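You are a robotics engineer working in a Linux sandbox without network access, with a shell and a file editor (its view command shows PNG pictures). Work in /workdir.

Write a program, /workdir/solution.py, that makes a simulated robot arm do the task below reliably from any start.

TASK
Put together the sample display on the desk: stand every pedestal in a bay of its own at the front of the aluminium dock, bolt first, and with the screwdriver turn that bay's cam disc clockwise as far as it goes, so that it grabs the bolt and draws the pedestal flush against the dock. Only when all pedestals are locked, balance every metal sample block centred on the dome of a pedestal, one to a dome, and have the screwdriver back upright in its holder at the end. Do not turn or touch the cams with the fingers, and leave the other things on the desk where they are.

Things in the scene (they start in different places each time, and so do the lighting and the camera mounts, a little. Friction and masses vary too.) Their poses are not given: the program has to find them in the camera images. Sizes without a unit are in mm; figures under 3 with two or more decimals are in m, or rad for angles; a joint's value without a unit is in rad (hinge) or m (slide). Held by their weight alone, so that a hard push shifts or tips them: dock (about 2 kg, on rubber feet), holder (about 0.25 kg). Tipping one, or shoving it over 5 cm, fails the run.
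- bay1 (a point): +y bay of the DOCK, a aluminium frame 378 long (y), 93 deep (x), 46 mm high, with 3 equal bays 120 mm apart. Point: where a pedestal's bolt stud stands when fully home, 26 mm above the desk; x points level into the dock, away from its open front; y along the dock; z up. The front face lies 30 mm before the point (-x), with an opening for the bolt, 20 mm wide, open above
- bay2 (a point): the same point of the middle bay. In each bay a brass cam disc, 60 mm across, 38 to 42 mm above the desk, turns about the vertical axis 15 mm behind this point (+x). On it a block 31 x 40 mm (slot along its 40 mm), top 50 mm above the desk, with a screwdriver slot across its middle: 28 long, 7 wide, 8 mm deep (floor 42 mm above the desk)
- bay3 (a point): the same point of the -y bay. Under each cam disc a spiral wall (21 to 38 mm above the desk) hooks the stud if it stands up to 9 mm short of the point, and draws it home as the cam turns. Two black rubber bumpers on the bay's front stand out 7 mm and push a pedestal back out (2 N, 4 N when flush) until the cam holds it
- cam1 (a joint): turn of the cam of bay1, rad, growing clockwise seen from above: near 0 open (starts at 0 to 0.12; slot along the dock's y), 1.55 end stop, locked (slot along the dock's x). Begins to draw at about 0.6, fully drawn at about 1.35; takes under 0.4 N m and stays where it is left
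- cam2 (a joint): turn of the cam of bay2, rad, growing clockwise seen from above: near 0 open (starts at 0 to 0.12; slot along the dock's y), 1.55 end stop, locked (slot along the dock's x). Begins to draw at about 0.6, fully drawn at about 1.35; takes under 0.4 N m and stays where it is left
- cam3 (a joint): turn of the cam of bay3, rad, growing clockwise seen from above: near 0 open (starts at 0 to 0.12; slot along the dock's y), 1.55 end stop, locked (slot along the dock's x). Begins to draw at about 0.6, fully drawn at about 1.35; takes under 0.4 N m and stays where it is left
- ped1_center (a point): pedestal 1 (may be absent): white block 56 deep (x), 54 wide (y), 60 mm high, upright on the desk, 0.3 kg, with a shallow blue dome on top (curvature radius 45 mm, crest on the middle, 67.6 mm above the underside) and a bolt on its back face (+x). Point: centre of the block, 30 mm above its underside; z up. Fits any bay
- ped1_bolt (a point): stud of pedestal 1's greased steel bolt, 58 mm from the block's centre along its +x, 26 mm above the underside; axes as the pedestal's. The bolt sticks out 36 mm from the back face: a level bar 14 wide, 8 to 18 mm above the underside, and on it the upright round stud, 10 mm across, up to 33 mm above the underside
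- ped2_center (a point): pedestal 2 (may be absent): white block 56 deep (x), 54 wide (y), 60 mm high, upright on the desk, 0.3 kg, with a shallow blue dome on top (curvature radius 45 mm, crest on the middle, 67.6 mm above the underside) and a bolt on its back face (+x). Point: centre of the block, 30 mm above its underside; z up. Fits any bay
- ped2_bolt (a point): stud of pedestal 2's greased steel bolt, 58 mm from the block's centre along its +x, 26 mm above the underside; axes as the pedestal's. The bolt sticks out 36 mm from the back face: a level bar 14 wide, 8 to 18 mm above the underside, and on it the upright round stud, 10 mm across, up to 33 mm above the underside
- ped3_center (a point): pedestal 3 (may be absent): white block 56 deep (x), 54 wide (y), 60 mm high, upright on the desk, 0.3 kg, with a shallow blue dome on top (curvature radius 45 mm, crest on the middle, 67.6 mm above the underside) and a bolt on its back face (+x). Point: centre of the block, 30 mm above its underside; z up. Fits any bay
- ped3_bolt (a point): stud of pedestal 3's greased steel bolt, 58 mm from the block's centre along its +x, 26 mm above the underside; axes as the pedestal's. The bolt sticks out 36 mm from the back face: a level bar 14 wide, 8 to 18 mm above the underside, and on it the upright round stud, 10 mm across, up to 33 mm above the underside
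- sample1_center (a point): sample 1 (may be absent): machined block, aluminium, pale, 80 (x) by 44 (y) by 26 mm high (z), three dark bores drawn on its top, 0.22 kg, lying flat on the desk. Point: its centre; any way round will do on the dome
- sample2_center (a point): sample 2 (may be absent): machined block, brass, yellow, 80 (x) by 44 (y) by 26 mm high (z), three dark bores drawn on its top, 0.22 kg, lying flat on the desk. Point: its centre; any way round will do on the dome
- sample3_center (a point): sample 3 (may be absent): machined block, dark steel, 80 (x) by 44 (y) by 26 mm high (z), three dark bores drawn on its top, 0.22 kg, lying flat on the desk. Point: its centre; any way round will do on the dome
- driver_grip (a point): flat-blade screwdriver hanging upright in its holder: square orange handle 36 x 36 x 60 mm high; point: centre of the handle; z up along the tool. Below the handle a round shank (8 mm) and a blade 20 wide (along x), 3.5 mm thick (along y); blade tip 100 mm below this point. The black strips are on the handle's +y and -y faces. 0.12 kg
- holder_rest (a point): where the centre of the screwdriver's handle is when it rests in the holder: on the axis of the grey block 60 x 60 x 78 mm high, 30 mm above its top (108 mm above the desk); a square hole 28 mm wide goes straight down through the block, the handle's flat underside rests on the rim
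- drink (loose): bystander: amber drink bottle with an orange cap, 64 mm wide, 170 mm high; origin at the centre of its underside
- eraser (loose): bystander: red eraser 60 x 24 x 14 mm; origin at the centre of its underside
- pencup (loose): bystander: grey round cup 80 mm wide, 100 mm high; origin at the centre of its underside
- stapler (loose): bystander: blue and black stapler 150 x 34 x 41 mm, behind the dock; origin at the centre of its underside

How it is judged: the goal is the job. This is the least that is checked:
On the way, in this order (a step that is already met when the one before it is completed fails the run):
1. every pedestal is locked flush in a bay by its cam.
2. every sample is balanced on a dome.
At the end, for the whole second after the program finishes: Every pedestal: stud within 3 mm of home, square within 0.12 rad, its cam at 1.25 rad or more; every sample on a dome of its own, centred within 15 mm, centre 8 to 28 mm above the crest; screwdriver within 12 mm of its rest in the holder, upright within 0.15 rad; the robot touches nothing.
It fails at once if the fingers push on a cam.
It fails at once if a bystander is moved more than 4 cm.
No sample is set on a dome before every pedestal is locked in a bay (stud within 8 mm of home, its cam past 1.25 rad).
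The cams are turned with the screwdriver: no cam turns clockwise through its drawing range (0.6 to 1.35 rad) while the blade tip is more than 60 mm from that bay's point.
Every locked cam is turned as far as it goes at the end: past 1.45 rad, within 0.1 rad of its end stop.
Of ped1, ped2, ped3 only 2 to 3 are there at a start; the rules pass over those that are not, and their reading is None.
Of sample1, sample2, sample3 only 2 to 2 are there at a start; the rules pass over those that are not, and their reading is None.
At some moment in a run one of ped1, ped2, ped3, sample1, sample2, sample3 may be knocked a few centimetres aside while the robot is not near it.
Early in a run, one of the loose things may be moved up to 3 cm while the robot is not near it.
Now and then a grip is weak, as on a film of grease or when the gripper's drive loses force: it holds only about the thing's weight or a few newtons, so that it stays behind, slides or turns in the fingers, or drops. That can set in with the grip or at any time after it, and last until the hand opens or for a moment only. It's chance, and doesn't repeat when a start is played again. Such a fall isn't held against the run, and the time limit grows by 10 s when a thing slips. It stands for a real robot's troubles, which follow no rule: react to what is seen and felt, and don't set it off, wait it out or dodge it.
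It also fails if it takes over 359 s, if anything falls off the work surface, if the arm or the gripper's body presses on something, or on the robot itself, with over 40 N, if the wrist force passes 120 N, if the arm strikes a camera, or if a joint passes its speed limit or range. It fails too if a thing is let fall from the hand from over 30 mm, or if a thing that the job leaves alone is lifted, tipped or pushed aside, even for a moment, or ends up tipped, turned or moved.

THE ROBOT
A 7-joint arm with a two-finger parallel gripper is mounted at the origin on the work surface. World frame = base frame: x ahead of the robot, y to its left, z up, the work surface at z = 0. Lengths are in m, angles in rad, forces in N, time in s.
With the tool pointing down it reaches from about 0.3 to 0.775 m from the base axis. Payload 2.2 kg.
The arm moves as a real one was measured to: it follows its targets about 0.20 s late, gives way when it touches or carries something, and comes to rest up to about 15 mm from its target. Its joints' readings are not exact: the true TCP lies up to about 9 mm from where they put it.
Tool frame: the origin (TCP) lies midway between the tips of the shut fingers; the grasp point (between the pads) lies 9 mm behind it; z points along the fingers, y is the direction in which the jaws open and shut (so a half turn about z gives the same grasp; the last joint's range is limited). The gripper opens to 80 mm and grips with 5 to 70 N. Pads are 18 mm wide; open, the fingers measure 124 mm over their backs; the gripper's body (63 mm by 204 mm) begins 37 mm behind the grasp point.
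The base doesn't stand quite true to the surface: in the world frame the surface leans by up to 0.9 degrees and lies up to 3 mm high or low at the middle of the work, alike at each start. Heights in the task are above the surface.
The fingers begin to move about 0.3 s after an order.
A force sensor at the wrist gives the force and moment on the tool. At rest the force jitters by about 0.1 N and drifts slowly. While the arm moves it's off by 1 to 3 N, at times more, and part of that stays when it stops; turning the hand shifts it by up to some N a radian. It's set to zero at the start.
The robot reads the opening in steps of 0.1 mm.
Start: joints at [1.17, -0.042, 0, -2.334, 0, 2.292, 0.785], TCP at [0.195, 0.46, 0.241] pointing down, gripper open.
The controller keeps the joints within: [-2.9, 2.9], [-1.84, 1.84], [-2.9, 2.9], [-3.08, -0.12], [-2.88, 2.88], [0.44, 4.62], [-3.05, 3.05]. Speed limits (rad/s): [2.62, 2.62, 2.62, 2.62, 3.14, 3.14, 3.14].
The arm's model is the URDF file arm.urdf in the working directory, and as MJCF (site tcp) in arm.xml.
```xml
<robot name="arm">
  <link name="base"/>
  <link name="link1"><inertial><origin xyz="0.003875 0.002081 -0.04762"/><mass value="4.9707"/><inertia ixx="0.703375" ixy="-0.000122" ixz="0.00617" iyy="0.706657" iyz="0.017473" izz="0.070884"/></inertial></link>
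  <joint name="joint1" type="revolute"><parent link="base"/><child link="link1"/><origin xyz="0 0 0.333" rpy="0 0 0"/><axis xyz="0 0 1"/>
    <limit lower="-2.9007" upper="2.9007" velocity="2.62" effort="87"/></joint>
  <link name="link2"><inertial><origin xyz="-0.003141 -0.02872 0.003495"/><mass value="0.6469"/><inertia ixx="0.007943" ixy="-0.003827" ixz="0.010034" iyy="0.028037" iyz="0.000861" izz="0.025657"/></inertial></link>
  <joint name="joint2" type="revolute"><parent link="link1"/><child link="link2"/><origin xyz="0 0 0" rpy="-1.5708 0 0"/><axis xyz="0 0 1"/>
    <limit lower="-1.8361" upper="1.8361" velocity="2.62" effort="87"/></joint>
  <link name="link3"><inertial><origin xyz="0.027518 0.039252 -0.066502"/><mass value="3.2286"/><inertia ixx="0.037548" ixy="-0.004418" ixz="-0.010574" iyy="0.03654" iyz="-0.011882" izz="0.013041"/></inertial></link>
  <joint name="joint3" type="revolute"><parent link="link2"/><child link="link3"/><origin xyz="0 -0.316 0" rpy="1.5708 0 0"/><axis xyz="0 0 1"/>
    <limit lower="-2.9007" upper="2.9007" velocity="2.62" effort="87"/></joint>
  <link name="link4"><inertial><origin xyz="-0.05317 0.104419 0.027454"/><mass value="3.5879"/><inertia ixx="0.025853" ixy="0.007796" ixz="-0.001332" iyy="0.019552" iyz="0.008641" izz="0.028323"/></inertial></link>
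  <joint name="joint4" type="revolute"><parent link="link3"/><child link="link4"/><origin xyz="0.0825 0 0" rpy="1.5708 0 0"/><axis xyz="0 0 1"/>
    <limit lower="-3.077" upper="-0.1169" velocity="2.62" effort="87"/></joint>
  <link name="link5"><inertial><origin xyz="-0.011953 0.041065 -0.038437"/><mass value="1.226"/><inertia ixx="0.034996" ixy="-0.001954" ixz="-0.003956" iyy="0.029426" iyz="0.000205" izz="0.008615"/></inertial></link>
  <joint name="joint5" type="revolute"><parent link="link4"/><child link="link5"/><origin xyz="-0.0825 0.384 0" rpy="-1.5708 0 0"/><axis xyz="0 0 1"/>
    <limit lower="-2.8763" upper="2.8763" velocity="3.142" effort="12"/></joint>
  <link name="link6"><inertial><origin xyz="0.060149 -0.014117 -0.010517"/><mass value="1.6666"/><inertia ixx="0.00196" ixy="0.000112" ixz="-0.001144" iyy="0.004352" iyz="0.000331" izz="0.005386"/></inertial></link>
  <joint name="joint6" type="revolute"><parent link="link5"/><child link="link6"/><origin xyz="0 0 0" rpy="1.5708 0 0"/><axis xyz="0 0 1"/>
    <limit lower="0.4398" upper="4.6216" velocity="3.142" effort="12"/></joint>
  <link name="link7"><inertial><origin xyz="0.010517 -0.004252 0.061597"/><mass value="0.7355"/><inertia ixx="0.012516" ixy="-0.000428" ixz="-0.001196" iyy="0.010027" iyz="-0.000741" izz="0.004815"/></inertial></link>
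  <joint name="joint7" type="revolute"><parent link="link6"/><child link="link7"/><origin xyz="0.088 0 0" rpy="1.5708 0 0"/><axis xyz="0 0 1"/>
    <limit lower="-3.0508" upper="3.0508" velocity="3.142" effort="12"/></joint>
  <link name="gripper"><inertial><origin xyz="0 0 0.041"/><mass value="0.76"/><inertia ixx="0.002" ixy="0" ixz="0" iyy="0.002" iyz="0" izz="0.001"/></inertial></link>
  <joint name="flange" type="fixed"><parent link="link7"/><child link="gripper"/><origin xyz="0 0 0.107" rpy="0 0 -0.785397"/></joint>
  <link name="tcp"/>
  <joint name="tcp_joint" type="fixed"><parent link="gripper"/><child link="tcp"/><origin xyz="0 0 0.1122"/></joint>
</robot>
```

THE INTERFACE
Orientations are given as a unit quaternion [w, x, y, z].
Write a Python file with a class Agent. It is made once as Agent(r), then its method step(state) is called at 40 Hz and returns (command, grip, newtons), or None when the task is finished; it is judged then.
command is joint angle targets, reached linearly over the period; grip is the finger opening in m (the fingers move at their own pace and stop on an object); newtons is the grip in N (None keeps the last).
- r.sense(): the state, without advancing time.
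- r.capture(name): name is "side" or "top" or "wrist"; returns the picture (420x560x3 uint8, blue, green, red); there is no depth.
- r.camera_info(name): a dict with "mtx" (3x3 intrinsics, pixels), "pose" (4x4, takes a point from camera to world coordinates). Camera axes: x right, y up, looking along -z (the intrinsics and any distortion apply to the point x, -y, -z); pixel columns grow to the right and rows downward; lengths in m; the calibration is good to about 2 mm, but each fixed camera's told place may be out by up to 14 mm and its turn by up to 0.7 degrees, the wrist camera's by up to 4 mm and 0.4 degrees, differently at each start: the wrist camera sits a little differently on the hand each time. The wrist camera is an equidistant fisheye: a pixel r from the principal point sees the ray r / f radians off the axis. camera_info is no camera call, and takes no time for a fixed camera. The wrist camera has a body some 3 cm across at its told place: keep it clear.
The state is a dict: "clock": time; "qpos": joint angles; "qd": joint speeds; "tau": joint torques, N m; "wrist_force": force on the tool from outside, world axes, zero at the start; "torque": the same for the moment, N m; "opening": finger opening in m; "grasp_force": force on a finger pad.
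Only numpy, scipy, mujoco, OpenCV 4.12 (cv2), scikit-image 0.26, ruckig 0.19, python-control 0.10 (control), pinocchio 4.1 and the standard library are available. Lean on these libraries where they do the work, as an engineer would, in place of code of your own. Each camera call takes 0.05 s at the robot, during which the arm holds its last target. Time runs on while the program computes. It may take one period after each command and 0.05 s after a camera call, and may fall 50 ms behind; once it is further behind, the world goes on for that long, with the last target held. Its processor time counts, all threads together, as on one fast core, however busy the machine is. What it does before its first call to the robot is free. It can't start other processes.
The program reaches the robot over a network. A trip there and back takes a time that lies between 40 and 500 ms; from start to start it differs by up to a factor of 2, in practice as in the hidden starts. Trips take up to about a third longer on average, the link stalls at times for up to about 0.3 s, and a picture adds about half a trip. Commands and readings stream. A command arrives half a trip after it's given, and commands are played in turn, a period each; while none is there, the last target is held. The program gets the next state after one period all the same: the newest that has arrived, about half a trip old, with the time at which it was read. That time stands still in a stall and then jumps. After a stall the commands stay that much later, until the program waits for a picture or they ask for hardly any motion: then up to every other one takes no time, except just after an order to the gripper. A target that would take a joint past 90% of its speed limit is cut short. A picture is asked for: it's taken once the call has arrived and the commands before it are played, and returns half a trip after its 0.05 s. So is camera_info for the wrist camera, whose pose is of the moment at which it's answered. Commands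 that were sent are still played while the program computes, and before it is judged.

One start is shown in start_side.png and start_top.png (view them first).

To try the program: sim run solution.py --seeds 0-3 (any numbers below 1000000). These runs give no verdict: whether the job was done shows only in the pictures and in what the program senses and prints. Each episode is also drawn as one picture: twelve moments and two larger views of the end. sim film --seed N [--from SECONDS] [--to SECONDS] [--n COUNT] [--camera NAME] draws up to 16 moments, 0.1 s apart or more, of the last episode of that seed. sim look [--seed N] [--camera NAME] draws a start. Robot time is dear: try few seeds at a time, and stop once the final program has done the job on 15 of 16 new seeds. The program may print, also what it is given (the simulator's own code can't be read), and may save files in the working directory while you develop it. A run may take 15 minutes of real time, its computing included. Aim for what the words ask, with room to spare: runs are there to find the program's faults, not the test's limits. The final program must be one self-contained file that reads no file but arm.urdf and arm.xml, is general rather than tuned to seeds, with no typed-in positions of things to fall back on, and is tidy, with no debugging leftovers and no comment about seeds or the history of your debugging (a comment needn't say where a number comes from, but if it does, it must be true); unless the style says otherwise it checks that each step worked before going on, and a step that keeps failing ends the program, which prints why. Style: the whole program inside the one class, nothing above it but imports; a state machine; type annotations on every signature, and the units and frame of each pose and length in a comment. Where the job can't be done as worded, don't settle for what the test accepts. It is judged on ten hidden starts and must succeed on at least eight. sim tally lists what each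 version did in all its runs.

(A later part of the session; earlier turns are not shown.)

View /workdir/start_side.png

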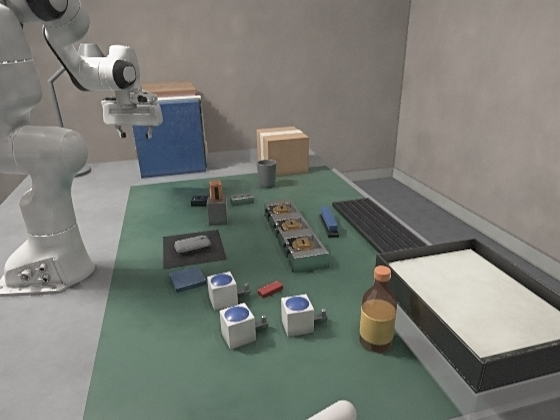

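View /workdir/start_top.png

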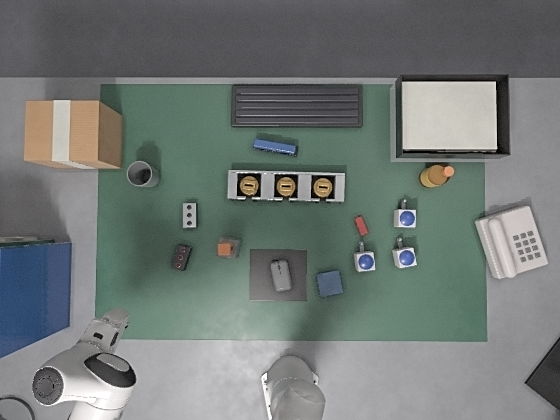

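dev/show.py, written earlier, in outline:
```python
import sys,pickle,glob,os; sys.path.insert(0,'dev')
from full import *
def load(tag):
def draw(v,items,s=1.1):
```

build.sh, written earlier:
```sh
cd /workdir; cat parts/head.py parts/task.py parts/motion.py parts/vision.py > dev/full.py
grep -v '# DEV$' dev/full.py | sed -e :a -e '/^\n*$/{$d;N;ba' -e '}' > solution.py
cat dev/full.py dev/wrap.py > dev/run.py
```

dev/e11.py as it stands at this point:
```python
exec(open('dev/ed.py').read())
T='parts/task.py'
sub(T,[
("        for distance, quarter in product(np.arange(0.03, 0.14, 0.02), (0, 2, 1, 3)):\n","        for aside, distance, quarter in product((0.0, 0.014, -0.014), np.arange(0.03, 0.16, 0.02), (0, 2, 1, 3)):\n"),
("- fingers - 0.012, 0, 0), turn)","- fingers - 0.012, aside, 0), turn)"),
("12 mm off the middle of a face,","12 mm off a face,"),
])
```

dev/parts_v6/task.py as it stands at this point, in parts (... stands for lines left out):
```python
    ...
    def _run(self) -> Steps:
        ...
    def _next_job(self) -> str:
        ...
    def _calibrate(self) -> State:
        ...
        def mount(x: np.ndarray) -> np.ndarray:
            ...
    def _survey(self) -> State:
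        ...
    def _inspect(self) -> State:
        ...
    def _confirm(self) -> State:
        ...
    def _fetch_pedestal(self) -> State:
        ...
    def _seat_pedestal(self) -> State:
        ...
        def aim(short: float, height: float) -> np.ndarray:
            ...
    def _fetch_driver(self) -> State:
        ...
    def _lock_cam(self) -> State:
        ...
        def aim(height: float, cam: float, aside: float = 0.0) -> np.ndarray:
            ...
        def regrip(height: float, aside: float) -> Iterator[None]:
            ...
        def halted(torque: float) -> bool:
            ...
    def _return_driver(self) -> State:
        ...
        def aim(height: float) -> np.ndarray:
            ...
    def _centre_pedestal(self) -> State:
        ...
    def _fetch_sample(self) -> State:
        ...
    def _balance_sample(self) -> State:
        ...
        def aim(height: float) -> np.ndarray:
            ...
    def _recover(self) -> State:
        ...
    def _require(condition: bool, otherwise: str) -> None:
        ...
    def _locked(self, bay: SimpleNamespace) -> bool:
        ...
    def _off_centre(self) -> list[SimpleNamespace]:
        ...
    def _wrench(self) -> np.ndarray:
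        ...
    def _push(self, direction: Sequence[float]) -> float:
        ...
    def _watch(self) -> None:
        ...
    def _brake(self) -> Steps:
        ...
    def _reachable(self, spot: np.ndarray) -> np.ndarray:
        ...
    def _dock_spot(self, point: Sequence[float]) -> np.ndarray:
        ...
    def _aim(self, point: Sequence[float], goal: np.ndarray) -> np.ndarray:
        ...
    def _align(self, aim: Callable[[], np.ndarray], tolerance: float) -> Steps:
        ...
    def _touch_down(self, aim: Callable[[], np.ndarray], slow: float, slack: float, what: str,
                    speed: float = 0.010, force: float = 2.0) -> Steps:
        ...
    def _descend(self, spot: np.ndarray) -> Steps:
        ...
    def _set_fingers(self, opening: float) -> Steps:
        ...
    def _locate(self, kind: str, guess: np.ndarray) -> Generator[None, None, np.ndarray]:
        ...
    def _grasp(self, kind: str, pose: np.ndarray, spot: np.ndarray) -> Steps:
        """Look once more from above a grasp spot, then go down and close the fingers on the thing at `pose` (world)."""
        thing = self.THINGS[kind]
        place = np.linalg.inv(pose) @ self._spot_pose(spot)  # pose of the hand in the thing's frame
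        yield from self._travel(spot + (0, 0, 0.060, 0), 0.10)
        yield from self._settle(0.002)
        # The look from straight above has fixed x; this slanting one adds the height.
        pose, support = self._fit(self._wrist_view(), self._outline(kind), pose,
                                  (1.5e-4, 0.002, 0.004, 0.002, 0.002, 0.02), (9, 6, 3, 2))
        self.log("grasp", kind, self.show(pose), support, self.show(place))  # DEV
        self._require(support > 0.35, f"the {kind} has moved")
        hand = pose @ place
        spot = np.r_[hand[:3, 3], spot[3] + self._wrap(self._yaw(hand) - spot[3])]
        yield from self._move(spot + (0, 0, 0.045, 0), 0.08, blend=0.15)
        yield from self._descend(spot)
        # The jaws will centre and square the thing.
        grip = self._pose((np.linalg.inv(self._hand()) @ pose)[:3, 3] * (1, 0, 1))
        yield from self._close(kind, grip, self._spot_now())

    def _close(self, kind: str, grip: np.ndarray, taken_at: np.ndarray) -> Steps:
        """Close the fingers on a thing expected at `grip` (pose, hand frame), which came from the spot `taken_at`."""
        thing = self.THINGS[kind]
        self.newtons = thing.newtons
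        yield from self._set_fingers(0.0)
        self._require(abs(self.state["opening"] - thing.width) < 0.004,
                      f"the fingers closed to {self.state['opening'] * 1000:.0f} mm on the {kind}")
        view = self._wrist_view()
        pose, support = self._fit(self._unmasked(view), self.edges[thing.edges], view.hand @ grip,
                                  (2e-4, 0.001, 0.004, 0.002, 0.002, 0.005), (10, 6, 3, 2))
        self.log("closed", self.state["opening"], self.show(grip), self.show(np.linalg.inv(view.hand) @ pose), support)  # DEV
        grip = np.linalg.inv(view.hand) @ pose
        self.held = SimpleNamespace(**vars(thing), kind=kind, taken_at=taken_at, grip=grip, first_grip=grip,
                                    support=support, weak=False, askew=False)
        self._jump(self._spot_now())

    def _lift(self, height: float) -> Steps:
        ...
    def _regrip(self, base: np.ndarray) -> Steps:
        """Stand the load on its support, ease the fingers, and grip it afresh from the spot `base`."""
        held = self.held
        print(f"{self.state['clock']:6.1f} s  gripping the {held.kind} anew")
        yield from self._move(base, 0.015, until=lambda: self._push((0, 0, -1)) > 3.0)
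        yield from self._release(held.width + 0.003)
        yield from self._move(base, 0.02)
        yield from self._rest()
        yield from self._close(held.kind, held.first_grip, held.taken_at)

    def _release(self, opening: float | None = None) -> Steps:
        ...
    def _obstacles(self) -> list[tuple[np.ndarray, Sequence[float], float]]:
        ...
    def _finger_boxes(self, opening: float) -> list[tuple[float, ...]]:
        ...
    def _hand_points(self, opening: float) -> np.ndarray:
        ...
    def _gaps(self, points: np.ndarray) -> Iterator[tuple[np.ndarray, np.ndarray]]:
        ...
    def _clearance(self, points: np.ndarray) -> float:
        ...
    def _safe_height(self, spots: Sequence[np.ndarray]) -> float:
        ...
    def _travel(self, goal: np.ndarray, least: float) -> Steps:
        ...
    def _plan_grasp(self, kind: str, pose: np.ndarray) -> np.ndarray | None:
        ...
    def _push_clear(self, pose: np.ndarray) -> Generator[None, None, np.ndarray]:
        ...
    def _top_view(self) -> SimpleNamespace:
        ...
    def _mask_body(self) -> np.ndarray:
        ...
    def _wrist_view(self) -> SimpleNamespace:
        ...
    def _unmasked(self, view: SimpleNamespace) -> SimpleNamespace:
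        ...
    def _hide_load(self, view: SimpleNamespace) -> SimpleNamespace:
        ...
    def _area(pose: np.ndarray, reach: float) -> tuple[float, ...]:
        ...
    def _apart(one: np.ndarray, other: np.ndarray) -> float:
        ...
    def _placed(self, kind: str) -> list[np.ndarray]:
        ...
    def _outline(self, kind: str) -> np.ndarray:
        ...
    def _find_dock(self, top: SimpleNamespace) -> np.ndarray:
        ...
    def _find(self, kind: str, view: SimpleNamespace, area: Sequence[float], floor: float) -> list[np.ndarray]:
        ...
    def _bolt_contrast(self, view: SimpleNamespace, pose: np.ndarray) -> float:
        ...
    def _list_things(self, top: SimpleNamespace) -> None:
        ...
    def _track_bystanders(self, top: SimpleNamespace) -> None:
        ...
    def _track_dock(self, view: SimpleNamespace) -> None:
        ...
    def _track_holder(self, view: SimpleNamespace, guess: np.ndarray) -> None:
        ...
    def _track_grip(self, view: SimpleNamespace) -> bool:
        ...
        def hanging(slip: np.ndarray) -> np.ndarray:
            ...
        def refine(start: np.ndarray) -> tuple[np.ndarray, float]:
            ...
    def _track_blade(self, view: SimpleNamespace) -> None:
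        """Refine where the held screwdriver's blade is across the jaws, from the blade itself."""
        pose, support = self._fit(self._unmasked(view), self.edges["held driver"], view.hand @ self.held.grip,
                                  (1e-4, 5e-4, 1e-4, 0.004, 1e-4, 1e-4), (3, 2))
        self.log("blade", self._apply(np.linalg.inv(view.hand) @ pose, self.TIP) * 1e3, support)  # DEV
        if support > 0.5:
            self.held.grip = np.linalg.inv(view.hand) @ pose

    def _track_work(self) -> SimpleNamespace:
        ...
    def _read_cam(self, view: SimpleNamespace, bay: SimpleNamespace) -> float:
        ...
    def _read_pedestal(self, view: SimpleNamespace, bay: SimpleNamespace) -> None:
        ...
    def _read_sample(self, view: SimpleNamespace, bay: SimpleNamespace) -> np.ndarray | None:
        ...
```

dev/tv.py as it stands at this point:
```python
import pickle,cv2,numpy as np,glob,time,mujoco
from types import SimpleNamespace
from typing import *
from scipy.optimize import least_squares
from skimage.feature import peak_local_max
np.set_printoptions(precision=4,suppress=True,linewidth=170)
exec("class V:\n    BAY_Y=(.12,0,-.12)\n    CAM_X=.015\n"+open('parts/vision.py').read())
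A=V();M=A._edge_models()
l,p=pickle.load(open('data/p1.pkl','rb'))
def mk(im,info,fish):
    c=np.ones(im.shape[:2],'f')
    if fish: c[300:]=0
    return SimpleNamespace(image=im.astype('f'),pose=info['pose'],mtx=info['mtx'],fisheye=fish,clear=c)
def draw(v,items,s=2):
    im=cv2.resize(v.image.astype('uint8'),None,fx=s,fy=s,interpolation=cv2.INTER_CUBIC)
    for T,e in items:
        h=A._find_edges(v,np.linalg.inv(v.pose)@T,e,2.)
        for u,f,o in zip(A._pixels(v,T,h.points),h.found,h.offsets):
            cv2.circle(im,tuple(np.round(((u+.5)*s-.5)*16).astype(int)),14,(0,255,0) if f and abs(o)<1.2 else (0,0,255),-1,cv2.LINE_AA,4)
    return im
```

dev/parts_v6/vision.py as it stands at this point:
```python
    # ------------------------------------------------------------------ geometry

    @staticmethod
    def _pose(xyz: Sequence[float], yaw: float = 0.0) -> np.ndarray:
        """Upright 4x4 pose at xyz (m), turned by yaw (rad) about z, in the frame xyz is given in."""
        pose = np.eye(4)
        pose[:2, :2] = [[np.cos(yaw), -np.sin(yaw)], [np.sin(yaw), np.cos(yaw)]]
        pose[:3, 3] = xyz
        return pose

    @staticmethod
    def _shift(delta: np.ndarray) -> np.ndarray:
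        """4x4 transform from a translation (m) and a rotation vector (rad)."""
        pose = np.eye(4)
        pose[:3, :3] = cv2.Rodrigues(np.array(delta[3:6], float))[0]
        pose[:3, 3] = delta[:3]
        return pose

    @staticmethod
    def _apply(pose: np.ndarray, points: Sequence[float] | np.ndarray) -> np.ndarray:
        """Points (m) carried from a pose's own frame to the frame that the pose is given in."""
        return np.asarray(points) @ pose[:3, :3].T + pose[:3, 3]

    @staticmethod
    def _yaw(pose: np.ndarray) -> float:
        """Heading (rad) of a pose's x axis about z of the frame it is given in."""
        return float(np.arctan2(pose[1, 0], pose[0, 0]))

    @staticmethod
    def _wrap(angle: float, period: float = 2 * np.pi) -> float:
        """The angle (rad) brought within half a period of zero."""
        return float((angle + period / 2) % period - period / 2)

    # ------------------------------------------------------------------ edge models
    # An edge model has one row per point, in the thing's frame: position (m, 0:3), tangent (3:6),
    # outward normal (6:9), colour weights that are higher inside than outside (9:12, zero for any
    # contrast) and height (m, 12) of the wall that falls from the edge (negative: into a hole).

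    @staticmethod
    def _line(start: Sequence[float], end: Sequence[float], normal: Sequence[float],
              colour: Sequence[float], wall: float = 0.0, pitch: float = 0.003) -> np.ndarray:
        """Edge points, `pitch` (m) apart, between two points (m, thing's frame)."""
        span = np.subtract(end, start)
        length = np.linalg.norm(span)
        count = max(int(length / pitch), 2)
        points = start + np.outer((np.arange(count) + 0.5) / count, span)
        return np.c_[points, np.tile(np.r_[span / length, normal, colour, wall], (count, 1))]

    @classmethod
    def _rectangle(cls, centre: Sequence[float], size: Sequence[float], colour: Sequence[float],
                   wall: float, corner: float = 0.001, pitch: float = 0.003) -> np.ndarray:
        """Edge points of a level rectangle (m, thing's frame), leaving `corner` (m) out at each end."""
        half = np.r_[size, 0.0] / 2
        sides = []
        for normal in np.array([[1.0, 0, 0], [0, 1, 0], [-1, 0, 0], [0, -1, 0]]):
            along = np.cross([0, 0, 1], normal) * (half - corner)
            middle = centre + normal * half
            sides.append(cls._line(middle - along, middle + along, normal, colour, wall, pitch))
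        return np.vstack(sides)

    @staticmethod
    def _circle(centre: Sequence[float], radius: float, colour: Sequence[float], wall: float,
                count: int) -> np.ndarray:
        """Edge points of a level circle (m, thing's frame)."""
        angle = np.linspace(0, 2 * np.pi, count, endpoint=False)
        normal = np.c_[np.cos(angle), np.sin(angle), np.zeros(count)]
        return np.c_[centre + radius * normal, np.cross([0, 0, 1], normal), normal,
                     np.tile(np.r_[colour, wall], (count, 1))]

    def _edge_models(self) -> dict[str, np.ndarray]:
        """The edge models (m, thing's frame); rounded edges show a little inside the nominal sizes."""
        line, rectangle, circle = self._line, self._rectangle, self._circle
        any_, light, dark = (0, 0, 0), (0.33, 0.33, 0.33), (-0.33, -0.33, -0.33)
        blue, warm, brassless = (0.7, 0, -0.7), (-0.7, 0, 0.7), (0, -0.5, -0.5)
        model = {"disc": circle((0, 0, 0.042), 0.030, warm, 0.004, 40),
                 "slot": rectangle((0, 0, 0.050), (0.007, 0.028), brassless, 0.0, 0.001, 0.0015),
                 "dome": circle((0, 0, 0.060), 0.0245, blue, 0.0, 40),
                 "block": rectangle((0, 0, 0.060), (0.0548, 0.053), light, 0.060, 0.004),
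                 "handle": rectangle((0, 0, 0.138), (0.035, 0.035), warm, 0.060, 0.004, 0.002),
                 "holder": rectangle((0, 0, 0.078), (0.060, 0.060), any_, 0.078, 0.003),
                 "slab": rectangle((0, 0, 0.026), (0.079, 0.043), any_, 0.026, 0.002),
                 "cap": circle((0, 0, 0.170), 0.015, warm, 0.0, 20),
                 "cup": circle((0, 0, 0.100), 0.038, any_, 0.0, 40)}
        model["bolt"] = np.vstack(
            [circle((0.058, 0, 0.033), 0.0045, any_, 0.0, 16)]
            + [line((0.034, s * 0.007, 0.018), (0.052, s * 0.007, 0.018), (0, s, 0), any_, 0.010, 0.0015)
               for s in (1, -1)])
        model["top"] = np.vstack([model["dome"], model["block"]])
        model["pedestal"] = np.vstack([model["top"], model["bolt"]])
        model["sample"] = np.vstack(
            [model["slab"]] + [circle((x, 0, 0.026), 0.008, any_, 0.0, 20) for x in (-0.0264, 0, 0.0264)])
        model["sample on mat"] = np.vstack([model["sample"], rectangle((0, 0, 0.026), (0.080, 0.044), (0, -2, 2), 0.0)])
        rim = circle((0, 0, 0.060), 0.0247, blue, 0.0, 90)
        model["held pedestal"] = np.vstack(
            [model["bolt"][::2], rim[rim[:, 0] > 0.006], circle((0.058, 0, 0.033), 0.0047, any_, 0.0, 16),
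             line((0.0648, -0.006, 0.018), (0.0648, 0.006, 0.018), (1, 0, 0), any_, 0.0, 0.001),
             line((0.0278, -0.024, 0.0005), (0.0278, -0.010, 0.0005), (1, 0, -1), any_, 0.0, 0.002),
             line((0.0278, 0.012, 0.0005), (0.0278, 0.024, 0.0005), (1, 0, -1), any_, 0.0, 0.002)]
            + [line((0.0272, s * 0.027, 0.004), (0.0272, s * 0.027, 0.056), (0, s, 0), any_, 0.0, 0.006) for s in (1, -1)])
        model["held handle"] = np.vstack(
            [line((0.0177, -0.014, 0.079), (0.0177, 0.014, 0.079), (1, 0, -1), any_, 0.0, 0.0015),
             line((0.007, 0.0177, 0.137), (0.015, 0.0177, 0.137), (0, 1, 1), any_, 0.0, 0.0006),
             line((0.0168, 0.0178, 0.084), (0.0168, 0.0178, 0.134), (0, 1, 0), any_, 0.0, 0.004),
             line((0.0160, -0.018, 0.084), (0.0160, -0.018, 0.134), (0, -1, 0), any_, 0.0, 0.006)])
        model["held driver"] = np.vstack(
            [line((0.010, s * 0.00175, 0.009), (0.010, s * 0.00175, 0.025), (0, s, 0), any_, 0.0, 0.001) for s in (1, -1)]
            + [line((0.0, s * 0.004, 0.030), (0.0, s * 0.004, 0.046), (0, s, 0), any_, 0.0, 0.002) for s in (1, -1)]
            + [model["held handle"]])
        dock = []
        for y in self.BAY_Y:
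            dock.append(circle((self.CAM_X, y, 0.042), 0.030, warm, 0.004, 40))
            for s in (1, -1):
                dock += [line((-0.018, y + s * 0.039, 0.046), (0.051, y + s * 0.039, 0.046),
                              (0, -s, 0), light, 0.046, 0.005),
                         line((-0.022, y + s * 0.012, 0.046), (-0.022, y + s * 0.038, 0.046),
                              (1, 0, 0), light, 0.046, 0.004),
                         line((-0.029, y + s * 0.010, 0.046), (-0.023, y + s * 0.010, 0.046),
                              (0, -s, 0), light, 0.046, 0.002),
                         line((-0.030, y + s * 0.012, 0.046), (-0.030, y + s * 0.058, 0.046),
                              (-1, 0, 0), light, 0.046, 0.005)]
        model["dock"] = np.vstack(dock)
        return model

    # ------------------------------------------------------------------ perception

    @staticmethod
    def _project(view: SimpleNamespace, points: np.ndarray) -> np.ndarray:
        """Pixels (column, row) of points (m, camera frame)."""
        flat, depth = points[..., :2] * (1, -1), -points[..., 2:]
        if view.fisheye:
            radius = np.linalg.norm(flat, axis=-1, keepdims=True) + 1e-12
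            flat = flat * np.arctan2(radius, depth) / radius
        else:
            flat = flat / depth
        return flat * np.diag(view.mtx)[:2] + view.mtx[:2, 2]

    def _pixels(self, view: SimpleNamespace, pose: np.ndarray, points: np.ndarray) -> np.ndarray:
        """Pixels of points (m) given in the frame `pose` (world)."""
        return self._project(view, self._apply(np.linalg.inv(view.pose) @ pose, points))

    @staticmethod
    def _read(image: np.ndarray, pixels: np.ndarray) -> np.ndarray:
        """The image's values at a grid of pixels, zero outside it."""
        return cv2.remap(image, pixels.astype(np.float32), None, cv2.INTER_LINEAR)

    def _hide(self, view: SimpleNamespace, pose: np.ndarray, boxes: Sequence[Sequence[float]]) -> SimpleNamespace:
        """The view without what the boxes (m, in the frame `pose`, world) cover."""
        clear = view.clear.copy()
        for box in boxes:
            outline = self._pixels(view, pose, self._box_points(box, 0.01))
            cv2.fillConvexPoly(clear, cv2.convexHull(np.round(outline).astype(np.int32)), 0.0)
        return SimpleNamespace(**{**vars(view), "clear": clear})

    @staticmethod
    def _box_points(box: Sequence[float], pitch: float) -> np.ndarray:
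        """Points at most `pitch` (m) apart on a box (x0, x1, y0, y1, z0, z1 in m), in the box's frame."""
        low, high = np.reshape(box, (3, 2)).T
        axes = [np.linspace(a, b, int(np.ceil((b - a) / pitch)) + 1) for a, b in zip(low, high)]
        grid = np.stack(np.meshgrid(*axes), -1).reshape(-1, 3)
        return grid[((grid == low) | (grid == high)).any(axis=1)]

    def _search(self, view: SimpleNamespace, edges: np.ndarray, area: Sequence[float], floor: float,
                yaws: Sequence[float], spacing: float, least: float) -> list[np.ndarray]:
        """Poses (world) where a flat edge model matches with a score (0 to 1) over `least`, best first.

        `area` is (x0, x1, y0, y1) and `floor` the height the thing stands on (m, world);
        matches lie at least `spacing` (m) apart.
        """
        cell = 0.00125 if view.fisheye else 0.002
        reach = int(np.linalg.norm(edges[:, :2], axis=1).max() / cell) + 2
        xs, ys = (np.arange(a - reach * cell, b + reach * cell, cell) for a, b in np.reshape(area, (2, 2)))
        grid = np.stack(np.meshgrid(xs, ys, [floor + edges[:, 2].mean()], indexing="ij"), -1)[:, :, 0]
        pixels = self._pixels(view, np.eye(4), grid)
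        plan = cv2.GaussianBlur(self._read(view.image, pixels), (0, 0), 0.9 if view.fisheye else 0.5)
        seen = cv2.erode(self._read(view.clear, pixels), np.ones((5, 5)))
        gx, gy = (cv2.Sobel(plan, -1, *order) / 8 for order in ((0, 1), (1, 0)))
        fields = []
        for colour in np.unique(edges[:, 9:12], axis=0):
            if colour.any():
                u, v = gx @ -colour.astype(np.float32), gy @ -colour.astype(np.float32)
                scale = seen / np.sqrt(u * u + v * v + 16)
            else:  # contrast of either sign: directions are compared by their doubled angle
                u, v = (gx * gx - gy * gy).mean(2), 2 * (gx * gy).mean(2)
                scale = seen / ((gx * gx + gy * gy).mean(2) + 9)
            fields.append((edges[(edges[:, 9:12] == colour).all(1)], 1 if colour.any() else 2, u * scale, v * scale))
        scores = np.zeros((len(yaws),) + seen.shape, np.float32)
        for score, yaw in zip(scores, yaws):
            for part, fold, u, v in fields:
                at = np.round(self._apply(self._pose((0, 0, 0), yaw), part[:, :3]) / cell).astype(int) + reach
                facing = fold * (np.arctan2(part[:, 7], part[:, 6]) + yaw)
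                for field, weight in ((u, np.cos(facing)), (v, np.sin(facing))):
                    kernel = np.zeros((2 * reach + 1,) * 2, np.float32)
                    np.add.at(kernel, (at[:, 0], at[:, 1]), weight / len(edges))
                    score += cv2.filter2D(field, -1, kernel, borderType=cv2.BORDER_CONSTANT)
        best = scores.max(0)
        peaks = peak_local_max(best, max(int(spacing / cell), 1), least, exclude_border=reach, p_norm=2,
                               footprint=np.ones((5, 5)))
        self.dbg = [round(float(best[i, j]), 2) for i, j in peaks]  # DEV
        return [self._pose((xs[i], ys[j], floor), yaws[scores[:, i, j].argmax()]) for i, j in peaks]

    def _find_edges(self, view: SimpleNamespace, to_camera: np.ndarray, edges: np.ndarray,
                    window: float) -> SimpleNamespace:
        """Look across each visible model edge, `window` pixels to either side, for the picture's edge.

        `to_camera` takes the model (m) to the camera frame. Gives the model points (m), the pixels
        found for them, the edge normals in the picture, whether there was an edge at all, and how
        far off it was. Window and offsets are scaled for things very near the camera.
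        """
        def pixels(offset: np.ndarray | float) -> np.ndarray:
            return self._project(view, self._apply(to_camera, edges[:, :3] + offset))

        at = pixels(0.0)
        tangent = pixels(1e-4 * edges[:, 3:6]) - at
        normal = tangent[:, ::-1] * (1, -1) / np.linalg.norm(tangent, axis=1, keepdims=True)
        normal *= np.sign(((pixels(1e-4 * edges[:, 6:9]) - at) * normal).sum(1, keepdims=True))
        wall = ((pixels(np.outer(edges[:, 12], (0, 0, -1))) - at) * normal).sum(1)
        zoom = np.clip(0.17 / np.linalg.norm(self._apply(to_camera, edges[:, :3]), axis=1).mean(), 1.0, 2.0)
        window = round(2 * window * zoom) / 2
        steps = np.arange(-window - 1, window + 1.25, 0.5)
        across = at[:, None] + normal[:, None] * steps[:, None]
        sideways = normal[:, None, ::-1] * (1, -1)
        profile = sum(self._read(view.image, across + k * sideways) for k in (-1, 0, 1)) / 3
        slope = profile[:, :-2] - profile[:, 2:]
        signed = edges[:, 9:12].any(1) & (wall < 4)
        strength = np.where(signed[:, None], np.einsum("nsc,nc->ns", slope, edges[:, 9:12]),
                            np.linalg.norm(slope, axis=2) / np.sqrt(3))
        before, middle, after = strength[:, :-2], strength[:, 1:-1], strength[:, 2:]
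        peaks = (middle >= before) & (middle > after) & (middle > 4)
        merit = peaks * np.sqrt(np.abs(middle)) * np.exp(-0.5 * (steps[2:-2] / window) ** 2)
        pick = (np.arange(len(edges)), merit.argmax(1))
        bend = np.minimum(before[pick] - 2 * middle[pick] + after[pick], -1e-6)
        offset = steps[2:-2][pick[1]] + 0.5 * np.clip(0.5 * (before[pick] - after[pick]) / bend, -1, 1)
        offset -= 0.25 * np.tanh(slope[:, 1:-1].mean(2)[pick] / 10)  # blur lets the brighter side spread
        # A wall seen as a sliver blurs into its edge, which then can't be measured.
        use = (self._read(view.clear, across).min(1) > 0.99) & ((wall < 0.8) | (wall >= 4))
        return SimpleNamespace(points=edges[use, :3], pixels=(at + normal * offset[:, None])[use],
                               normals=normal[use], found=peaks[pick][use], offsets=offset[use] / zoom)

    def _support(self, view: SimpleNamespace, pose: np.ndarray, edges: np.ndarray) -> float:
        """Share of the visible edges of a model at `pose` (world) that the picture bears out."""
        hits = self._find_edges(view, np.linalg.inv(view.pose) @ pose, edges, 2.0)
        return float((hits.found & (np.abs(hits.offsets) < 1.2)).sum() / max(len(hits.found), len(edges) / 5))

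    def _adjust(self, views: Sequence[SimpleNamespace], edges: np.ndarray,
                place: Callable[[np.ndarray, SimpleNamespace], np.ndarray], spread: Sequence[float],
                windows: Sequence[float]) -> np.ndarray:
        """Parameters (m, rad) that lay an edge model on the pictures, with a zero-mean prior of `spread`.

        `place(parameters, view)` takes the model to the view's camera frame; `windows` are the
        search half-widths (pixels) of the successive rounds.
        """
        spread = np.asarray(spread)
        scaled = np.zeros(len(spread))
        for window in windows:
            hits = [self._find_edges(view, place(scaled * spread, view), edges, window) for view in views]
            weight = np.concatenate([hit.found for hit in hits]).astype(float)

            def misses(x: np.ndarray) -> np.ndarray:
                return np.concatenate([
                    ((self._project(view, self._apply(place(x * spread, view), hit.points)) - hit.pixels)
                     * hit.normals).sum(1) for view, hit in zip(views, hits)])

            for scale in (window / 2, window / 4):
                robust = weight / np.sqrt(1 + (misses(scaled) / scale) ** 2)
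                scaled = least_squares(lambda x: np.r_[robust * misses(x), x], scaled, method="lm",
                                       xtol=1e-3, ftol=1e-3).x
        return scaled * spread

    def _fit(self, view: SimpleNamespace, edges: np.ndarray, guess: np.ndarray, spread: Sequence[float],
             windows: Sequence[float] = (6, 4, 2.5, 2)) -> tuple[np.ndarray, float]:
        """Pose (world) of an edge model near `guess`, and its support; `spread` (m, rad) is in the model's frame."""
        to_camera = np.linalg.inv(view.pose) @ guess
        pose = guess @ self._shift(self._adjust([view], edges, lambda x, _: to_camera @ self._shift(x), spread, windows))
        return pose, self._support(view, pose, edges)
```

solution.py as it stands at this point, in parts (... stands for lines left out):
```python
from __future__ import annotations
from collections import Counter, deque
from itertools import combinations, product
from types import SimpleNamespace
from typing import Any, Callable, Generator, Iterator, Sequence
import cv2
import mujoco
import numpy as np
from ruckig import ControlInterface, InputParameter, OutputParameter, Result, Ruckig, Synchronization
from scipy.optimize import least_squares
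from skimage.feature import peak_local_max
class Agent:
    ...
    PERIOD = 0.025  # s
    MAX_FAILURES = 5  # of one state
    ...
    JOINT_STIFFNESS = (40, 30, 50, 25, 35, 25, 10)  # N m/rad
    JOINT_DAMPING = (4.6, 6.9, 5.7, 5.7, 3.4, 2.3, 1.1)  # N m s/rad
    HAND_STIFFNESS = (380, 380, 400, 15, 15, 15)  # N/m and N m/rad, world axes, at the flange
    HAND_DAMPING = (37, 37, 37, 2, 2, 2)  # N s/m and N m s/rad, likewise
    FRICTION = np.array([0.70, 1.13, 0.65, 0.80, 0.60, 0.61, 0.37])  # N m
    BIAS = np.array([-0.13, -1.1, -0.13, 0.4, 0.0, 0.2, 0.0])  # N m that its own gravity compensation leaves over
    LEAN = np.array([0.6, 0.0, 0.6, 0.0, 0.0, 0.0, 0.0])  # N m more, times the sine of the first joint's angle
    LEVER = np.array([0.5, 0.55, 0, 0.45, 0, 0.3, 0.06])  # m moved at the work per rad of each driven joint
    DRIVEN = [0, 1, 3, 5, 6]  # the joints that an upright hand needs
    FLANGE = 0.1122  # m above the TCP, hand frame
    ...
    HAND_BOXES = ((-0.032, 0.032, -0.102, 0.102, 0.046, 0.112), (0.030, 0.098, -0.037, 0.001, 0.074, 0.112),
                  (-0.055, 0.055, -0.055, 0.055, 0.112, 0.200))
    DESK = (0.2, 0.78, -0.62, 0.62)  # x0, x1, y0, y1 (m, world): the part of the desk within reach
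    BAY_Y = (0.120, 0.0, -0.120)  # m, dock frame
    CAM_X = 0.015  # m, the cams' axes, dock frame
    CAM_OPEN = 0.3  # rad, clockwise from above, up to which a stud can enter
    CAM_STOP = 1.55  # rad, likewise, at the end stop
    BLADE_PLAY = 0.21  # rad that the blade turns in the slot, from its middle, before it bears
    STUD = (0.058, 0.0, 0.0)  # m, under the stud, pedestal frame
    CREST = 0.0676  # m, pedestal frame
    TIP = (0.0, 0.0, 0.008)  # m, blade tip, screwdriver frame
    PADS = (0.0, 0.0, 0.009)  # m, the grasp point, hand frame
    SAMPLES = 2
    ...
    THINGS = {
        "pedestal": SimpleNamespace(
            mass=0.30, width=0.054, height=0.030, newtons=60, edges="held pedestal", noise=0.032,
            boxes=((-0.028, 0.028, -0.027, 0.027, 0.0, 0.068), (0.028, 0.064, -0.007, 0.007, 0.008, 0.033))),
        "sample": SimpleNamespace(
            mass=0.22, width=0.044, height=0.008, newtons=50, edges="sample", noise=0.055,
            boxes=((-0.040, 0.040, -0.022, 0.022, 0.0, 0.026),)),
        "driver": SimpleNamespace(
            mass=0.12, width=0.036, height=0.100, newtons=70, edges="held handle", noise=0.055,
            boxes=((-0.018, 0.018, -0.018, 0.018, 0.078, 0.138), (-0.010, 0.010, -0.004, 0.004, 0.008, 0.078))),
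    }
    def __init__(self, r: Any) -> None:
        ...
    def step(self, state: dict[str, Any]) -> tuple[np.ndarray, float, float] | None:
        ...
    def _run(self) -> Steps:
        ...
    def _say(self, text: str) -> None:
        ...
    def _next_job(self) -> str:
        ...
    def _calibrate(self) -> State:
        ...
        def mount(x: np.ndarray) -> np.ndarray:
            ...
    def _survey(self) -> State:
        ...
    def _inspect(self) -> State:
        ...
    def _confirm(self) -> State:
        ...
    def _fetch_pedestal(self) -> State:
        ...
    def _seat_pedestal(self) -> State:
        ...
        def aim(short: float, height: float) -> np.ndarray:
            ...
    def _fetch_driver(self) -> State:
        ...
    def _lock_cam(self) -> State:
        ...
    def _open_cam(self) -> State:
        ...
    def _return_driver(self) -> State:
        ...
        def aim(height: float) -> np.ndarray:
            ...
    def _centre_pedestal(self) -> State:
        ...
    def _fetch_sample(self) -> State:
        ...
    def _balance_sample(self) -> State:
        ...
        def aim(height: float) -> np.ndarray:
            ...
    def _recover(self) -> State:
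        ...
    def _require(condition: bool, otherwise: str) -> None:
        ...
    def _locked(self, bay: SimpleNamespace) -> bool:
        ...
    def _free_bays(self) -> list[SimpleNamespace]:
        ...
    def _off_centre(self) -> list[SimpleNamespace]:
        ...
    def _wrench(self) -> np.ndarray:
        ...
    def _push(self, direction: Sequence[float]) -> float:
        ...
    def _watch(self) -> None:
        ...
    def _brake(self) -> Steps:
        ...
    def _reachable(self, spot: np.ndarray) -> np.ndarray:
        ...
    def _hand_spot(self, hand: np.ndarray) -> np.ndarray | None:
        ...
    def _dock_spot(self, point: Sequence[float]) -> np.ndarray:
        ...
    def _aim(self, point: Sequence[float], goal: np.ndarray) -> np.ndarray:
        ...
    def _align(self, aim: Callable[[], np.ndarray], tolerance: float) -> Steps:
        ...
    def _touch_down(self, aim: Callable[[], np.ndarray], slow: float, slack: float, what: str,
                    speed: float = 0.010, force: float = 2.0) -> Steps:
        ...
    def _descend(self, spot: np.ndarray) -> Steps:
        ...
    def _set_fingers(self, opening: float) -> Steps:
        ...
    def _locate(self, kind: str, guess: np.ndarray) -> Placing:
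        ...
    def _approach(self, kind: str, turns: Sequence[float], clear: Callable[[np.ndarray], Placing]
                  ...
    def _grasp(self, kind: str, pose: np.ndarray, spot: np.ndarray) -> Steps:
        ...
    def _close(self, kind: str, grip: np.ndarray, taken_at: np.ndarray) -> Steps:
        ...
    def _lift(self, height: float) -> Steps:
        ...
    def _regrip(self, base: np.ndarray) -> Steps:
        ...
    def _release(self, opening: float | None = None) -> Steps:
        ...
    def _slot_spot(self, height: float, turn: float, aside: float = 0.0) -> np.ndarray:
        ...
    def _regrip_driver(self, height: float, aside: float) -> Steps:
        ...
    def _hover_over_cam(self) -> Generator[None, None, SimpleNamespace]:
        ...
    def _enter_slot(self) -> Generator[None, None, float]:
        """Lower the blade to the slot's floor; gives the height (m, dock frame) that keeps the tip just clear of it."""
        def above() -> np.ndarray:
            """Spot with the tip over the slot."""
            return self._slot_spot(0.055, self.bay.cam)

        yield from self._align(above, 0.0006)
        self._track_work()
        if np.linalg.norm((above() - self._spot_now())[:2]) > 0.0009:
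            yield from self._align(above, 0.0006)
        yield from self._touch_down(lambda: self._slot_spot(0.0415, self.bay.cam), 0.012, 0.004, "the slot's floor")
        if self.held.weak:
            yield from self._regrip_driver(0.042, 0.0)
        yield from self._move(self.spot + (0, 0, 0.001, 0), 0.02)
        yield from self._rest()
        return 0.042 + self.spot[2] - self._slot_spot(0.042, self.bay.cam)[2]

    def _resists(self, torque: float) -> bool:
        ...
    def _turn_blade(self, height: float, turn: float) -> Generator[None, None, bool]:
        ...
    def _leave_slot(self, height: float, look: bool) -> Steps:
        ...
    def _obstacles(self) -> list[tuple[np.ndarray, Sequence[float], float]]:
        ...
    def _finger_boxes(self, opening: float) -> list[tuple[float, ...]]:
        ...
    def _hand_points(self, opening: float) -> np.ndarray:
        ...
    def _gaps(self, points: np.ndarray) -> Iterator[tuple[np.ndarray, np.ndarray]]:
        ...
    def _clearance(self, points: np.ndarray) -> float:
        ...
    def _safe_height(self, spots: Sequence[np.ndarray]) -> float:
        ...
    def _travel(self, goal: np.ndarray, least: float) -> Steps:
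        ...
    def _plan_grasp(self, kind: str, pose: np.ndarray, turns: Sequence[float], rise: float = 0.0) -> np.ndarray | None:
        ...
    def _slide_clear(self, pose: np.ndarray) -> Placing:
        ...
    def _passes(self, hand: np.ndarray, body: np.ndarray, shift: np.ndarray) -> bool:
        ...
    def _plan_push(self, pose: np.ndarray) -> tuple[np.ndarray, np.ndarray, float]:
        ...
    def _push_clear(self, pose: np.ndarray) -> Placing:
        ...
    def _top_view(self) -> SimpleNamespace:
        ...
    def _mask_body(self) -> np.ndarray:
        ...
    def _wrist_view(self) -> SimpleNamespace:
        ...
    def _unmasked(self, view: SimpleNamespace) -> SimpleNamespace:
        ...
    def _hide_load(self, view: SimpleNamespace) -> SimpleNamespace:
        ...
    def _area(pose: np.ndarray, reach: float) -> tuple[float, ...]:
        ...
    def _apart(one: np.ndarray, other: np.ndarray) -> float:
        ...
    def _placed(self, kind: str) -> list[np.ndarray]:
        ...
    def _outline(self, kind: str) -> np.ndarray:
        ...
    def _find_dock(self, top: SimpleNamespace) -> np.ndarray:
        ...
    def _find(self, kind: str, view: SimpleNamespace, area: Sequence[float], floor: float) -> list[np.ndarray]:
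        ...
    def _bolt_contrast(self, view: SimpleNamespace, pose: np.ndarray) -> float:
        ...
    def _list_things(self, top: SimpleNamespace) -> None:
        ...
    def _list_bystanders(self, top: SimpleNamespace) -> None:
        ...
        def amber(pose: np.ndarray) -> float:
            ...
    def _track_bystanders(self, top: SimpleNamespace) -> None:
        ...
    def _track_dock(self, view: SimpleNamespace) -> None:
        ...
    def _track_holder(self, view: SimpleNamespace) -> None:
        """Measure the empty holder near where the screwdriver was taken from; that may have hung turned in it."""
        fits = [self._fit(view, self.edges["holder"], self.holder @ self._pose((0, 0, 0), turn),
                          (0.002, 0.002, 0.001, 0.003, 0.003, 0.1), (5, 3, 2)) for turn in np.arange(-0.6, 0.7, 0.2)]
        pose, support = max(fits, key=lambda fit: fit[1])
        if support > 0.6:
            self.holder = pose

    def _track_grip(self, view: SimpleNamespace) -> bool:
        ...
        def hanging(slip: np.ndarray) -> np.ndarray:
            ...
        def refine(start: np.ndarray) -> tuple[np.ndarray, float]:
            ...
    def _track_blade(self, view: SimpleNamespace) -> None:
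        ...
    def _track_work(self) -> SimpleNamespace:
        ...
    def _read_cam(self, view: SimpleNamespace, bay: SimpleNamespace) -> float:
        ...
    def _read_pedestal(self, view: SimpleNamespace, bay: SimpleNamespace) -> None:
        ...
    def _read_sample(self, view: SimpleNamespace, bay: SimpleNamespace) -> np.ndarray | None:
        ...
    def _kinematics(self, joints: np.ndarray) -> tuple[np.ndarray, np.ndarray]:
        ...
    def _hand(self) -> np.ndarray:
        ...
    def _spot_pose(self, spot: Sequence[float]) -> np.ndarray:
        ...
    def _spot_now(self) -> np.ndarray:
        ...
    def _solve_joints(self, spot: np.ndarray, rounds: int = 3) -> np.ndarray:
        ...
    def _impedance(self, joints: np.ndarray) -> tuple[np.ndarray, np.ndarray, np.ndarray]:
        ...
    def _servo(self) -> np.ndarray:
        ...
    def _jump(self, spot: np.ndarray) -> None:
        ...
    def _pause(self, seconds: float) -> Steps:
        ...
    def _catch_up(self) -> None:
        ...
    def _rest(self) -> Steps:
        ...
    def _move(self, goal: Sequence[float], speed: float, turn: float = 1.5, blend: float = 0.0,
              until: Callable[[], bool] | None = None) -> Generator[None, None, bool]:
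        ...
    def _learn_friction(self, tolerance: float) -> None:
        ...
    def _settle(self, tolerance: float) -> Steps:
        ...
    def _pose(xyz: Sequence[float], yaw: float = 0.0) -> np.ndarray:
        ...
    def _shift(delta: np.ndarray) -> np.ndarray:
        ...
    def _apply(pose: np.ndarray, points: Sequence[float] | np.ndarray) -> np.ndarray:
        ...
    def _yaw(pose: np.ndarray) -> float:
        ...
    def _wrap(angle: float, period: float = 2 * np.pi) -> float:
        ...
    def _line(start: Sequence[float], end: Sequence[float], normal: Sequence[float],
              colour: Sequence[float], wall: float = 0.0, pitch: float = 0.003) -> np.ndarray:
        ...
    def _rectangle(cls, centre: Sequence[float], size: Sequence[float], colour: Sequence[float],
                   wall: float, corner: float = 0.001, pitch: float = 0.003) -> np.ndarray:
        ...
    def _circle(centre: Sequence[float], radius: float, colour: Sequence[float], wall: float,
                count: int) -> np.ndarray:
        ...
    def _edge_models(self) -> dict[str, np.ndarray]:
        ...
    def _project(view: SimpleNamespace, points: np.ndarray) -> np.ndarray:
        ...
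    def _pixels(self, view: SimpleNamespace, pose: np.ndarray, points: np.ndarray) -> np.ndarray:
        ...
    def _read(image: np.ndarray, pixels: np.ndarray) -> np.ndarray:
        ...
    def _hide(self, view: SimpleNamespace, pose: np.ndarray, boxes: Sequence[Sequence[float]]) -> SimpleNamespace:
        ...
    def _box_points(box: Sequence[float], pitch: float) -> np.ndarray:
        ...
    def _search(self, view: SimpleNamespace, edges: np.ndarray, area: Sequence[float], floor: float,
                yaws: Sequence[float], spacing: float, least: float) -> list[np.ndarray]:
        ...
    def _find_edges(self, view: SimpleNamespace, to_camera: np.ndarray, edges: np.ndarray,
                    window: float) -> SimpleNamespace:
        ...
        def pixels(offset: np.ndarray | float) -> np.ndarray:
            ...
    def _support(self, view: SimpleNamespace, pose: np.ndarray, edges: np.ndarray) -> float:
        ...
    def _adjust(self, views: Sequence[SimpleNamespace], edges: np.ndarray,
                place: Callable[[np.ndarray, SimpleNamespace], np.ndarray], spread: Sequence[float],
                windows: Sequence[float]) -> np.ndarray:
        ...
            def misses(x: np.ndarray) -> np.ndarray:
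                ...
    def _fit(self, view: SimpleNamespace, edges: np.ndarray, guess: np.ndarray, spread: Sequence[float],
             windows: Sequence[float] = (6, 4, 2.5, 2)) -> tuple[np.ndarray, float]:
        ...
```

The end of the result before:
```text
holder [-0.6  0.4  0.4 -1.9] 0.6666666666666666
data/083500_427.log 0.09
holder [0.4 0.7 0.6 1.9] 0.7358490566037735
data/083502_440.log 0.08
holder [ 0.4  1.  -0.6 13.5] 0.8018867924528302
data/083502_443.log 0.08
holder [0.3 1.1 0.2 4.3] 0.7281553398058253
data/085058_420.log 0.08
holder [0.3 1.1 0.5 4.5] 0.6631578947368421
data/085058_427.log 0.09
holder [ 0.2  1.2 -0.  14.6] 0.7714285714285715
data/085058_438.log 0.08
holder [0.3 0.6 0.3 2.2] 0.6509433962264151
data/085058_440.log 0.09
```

```bash
cd /workdir; for f in data/08*.log; do awk '/locate driver/{p=1} /return driver/{p=0} p' $f | grep -E "closed|grip \[|slot's floor" | head -5 | cut -c10-130 | sed -n '1p;2p;5p'; echo; done
```

```text
 [v36] closed 0.036 [   0.2   -0.  -100.     0.     0.     0. ] [ -0.1  -0.7 -96.6   0.   -0.1   0.1] 0.698
 [v37] grip [-0.477  0.23  -1.801  0.863] 0.894
 [v39] touch the slot's floor True [ 0.128 -0.242  2.911 -0.906] [-0.581 -0.08   2.137 -0.     0.058  0.006]


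 [v79] closed 0.036 [   0.4    0.  -100.2    0.     0.     0. ] [  0.2  -0.4 -99.3   0.   -0.1   0.1] 0.816
 [v80] grip [-0.442 -0.008  0.223  0.74 ] 0.917
 [v82] touch the slot's floor True [ 0.26  -0.332  0.813  0.087] [-0.604  0.22   2.031  0.016  0.097 -0.003]

 [v32] closed 0.036 [  -0.2   -0.  -100.2    0.     0.     0. ] [ -0.5  -0.2 -98.5   0.   -0.1   0. ] 0.915
 [v33] grip [-0.224 -0.003 -0.843  0.862] 1.0
 [v35] touch the slot's floor True [0.615 0.009 1.131 2.962] [-0.066  0.059  2.097  0.011  0.087 -0.001]

 [v26] closed 0.036 [  -0.2   -0.  -100.3    0.     0.     0. ] [ -0.5  -0.4 -97.2   0.   -0.2   0.1] 0.884
 [v27] grip [-0.431  0.167 -1.894  0.857] 0.979
 [v29] touch the slot's floor True [ 0.307 -0.215  2.081  2.45 ] [-0.659  0.053  2.996  0.032  0.183  0.004]

 [v32] closed 0.036 [  -0.1    0.  -100.2    0.     0.     0. ] [ -0.5  -0.4 -98.3   0.   -0.2   0.1] 0.978
 [v33] grip [-0.173  0.08  -0.44   0.68 ] 1.0
 [v35] touch the slot's floor True [ 1.285 -0.244  0.773  0.154] [-0.301  0.148  2.004  0.014  0.112  0.003]

 [v34] closed 0.036 [  -0.8   -0.  -100.3    0.     0.     0. ] [ -1.   -0.9 -97.    0.   -0.1   0.1] 0.714
 [v35] grip [-0.338  0.185 -1.466  1.326] 0.83
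 [v37] touch the slot's floor True [ 0.482 -0.094  2.674 -0.841] [-0.219  0.127  2.11   0.009  0.107 -0.001]

 [v40] closed 0.036 [ -0.    0.  -99.9   0.    0.    0. ] [ -0.2  -0.4 -98.9   0.   -0.1   0.1] 0.875
 [v41] grip [-0.409 -0.044  0.493  0.729] 0.872
 [v43] touch the slot's floor True [ 0.7   -0.629  0.888 -1.858] [-0.374  0.253  2.412  0.015  0.15   0.003]
```

```bash
cd /workdir; python - <<'EOF'
exec(open('dev/ed.py').read())
T='parts/task.py'
sub(T,[("        if support > 0.6:\n            self.holder = pose","        if support > 0.5:\n            self.holder = pose"),
("0.012, 0.004, \"the slot's floor\"","0.012, 0.005, \"the slot's floor\""),
('''        yield from self._close(kind, grip, self._spot_now())
''','''        # The holder's rim blurs the handle's lower edge, so the screwdriver's height is better left as measured.
        yield from self._close(kind, grip, 1e-4 if kind == "driver" else 0.004, self._spot_now())
'''),
('''    def _close(self, kind: str, grip: np.ndarray, taken_at: np.ndarray) -> Steps:
        """Close the fingers on a thing expected at `grip` (pose, hand frame), which came from the spot `taken_at`."""
''','''    def _close(self, kind: str, grip: np.ndarray, doubt: float, taken_at: np.ndarray) -> Steps:
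        """Close the fingers on a thing that came from the spot `taken_at`, and measure how it sits in them.

        It is expected at `grip` (pose, hand frame), give or take `doubt` (m) in height.
        """
'''),
("(2e-4, 0.001, 0.004, 0.002, 0.002, 0.005), (10, 6, 3, 2))","(2e-4, 0.001, doubt, 0.002, 0.002, 0.005), (10, 6, 3, 2))"),
("self._close(held.kind, held.first_grip, held.taken_at)","self._close(held.kind, held.first_grip, 0.004, held.taken_at)"),
])
sub('parts/vision.py',[("line((0.0177, -0.014, 0.079), (0.0177, 0.014, 0.079)","line((0.0177, -0.014, 0.080), (0.0177, 0.014, 0.080)")])
EOF
sh build.sh; cat > dev/t6.py <<'EOF'
import sys,re,time; sys.path.insert(0,'dev')
from show import *
np.set_printoptions(precision=1,suppress=True,linewidth=200)
out=[]
A.log=lambda *a:out.append(f'{a[0][0]}{a[1][2]:.1f}/{a[1][3]:.1f}/{a[2]:.2f}'); A._say=print
for f in sorted(glob.glob('data/08*.log')):
    s=open(f).read(); m=re.search(r'\[v(\d+)\] closed 0.036 \[(.*?)\]',s)
    if not m: continue
    V,F,_=load(f[5:-4]); i=int(m[1]); g=A._pose(np.array(m[2].split()[:3],float)/1e3); v=V[i]
    A.body_mask=np.unpackbits([x for x in F if x[0]==i][0][4]).reshape(420,560).astype('f')
    p,u=A._fit(A._unmasked(v),A.edges['held handle'],v.hand@g,(2e-4,.001,1e-4,.002,.002,.005),(10,6,3,2)); g=np.linalg.inv(v.hand)@p
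    A.held=SimpleNamespace(**vars(A.THINGS['driver']),kind='driver',grip=g,first_grip=g,support=u,weak=False,askew=False); out.clear()
    for w in V[i+1:]:
        if w.kind=='driver' and w.fisheye: A._track_grip(w)
    print(g[:3,3]*1e3,round(u,2),*out)
EOF
python dev/t6.py
```

```text
[ -0.6  -0.  -99.9] 0.96 g0.3/-0.5/1.00 g0.1/-0.5/1.00 g0.1/-0.5/0.98 g0.3/-0.3/0.98 g0.1/-0.3/1.00 g-0.0/-0.4/0.94 g0.5/-0.2/0.98 g0.4/-0.4/1.00
[  -0.1   -0.1 -100.1] 0.86 g0.3/-0.2/0.90 g0.2/-0.4/1.00 g0.3/-0.3/1.00 g0.4/-0.3/0.85 g0.3/-0.4/0.98 g0.4/-0.4/1.00 g0.3/-0.2/0.90 g0.4/-0.2/0.96 g0.4/-0.3/1.00 g0.2/-0.2/0.98 g0.4/0.2/0.85
[  -0.6   -0.  -100.1] 0.98 g0.3/0.0/0.96 g0.6/0.1/0.96 g0.6/-0.2/0.90 g0.4/0.0/0.90 g0.6/0.0/0.94 g0.5/-0.2/0.94 g0.4/0.1/0.94 g0.5/-0.0/0.98 g0.4/-0.1/0.92 g0.6/-0.1/0.94 g0.4/0.5/0.92
[  -0.9    0.  -100.2] 1.0 g0.4/-0.2/0.98 g0.2/0.2/0.96 g0.2/-0.1/0.89 g0.6/-0.2/0.96 g0.1/-0.5/0.98 g0.1/-0.1/0.94 g0.6/-0.2/0.96 g0.6/-0.1/1.00
[  -0.6   -0.2 -100.1] 0.8 g0.9/-0.3/1.00 g0.7/0.0/0.98 g0.7/0.1/0.98 g1.0/-0.1/1.00 g0.7/0.0/0.83 g0.7/0.2/0.87 g1.0/0.0/0.96 g0.7/0.2/0.94 g0.7/0.2/0.98 g0.9/-0.1/0.93 g1.1/-0.2/1.00
[  -1.6   -0.1 -100.2] 1.0 g0.2/-0.4/0.98 g-0.5/0.1/1.00 g-0.4/0.0/0.90 g0.2/-0.1/0.98 g-0.3/-0.3/0.98 g-0.3/-0.3/0.94 g0.3/-0.1/1.00 g-0.3/-0.3/1.00 g-0.4/-0.2/0.94 g0.3/-0.2/1.00 g0.0/-0.1/1.00
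[ -0.2  -0.  -99.9] 0.88 g1.0/-0.0/0.89 g0.7/-0.1/0.96 g0.9/-0.1/0.96 g0.9/0.1/0.94 g0.9/-0.2/0.94 g0.8/-0.2/1.00 g0.8/-0.3/0.89 g0.9/-0.1/0.98 g0.9/-0.2/0.94 g0.8/-0.0/0.94 g1.0/0.4/0.91
```

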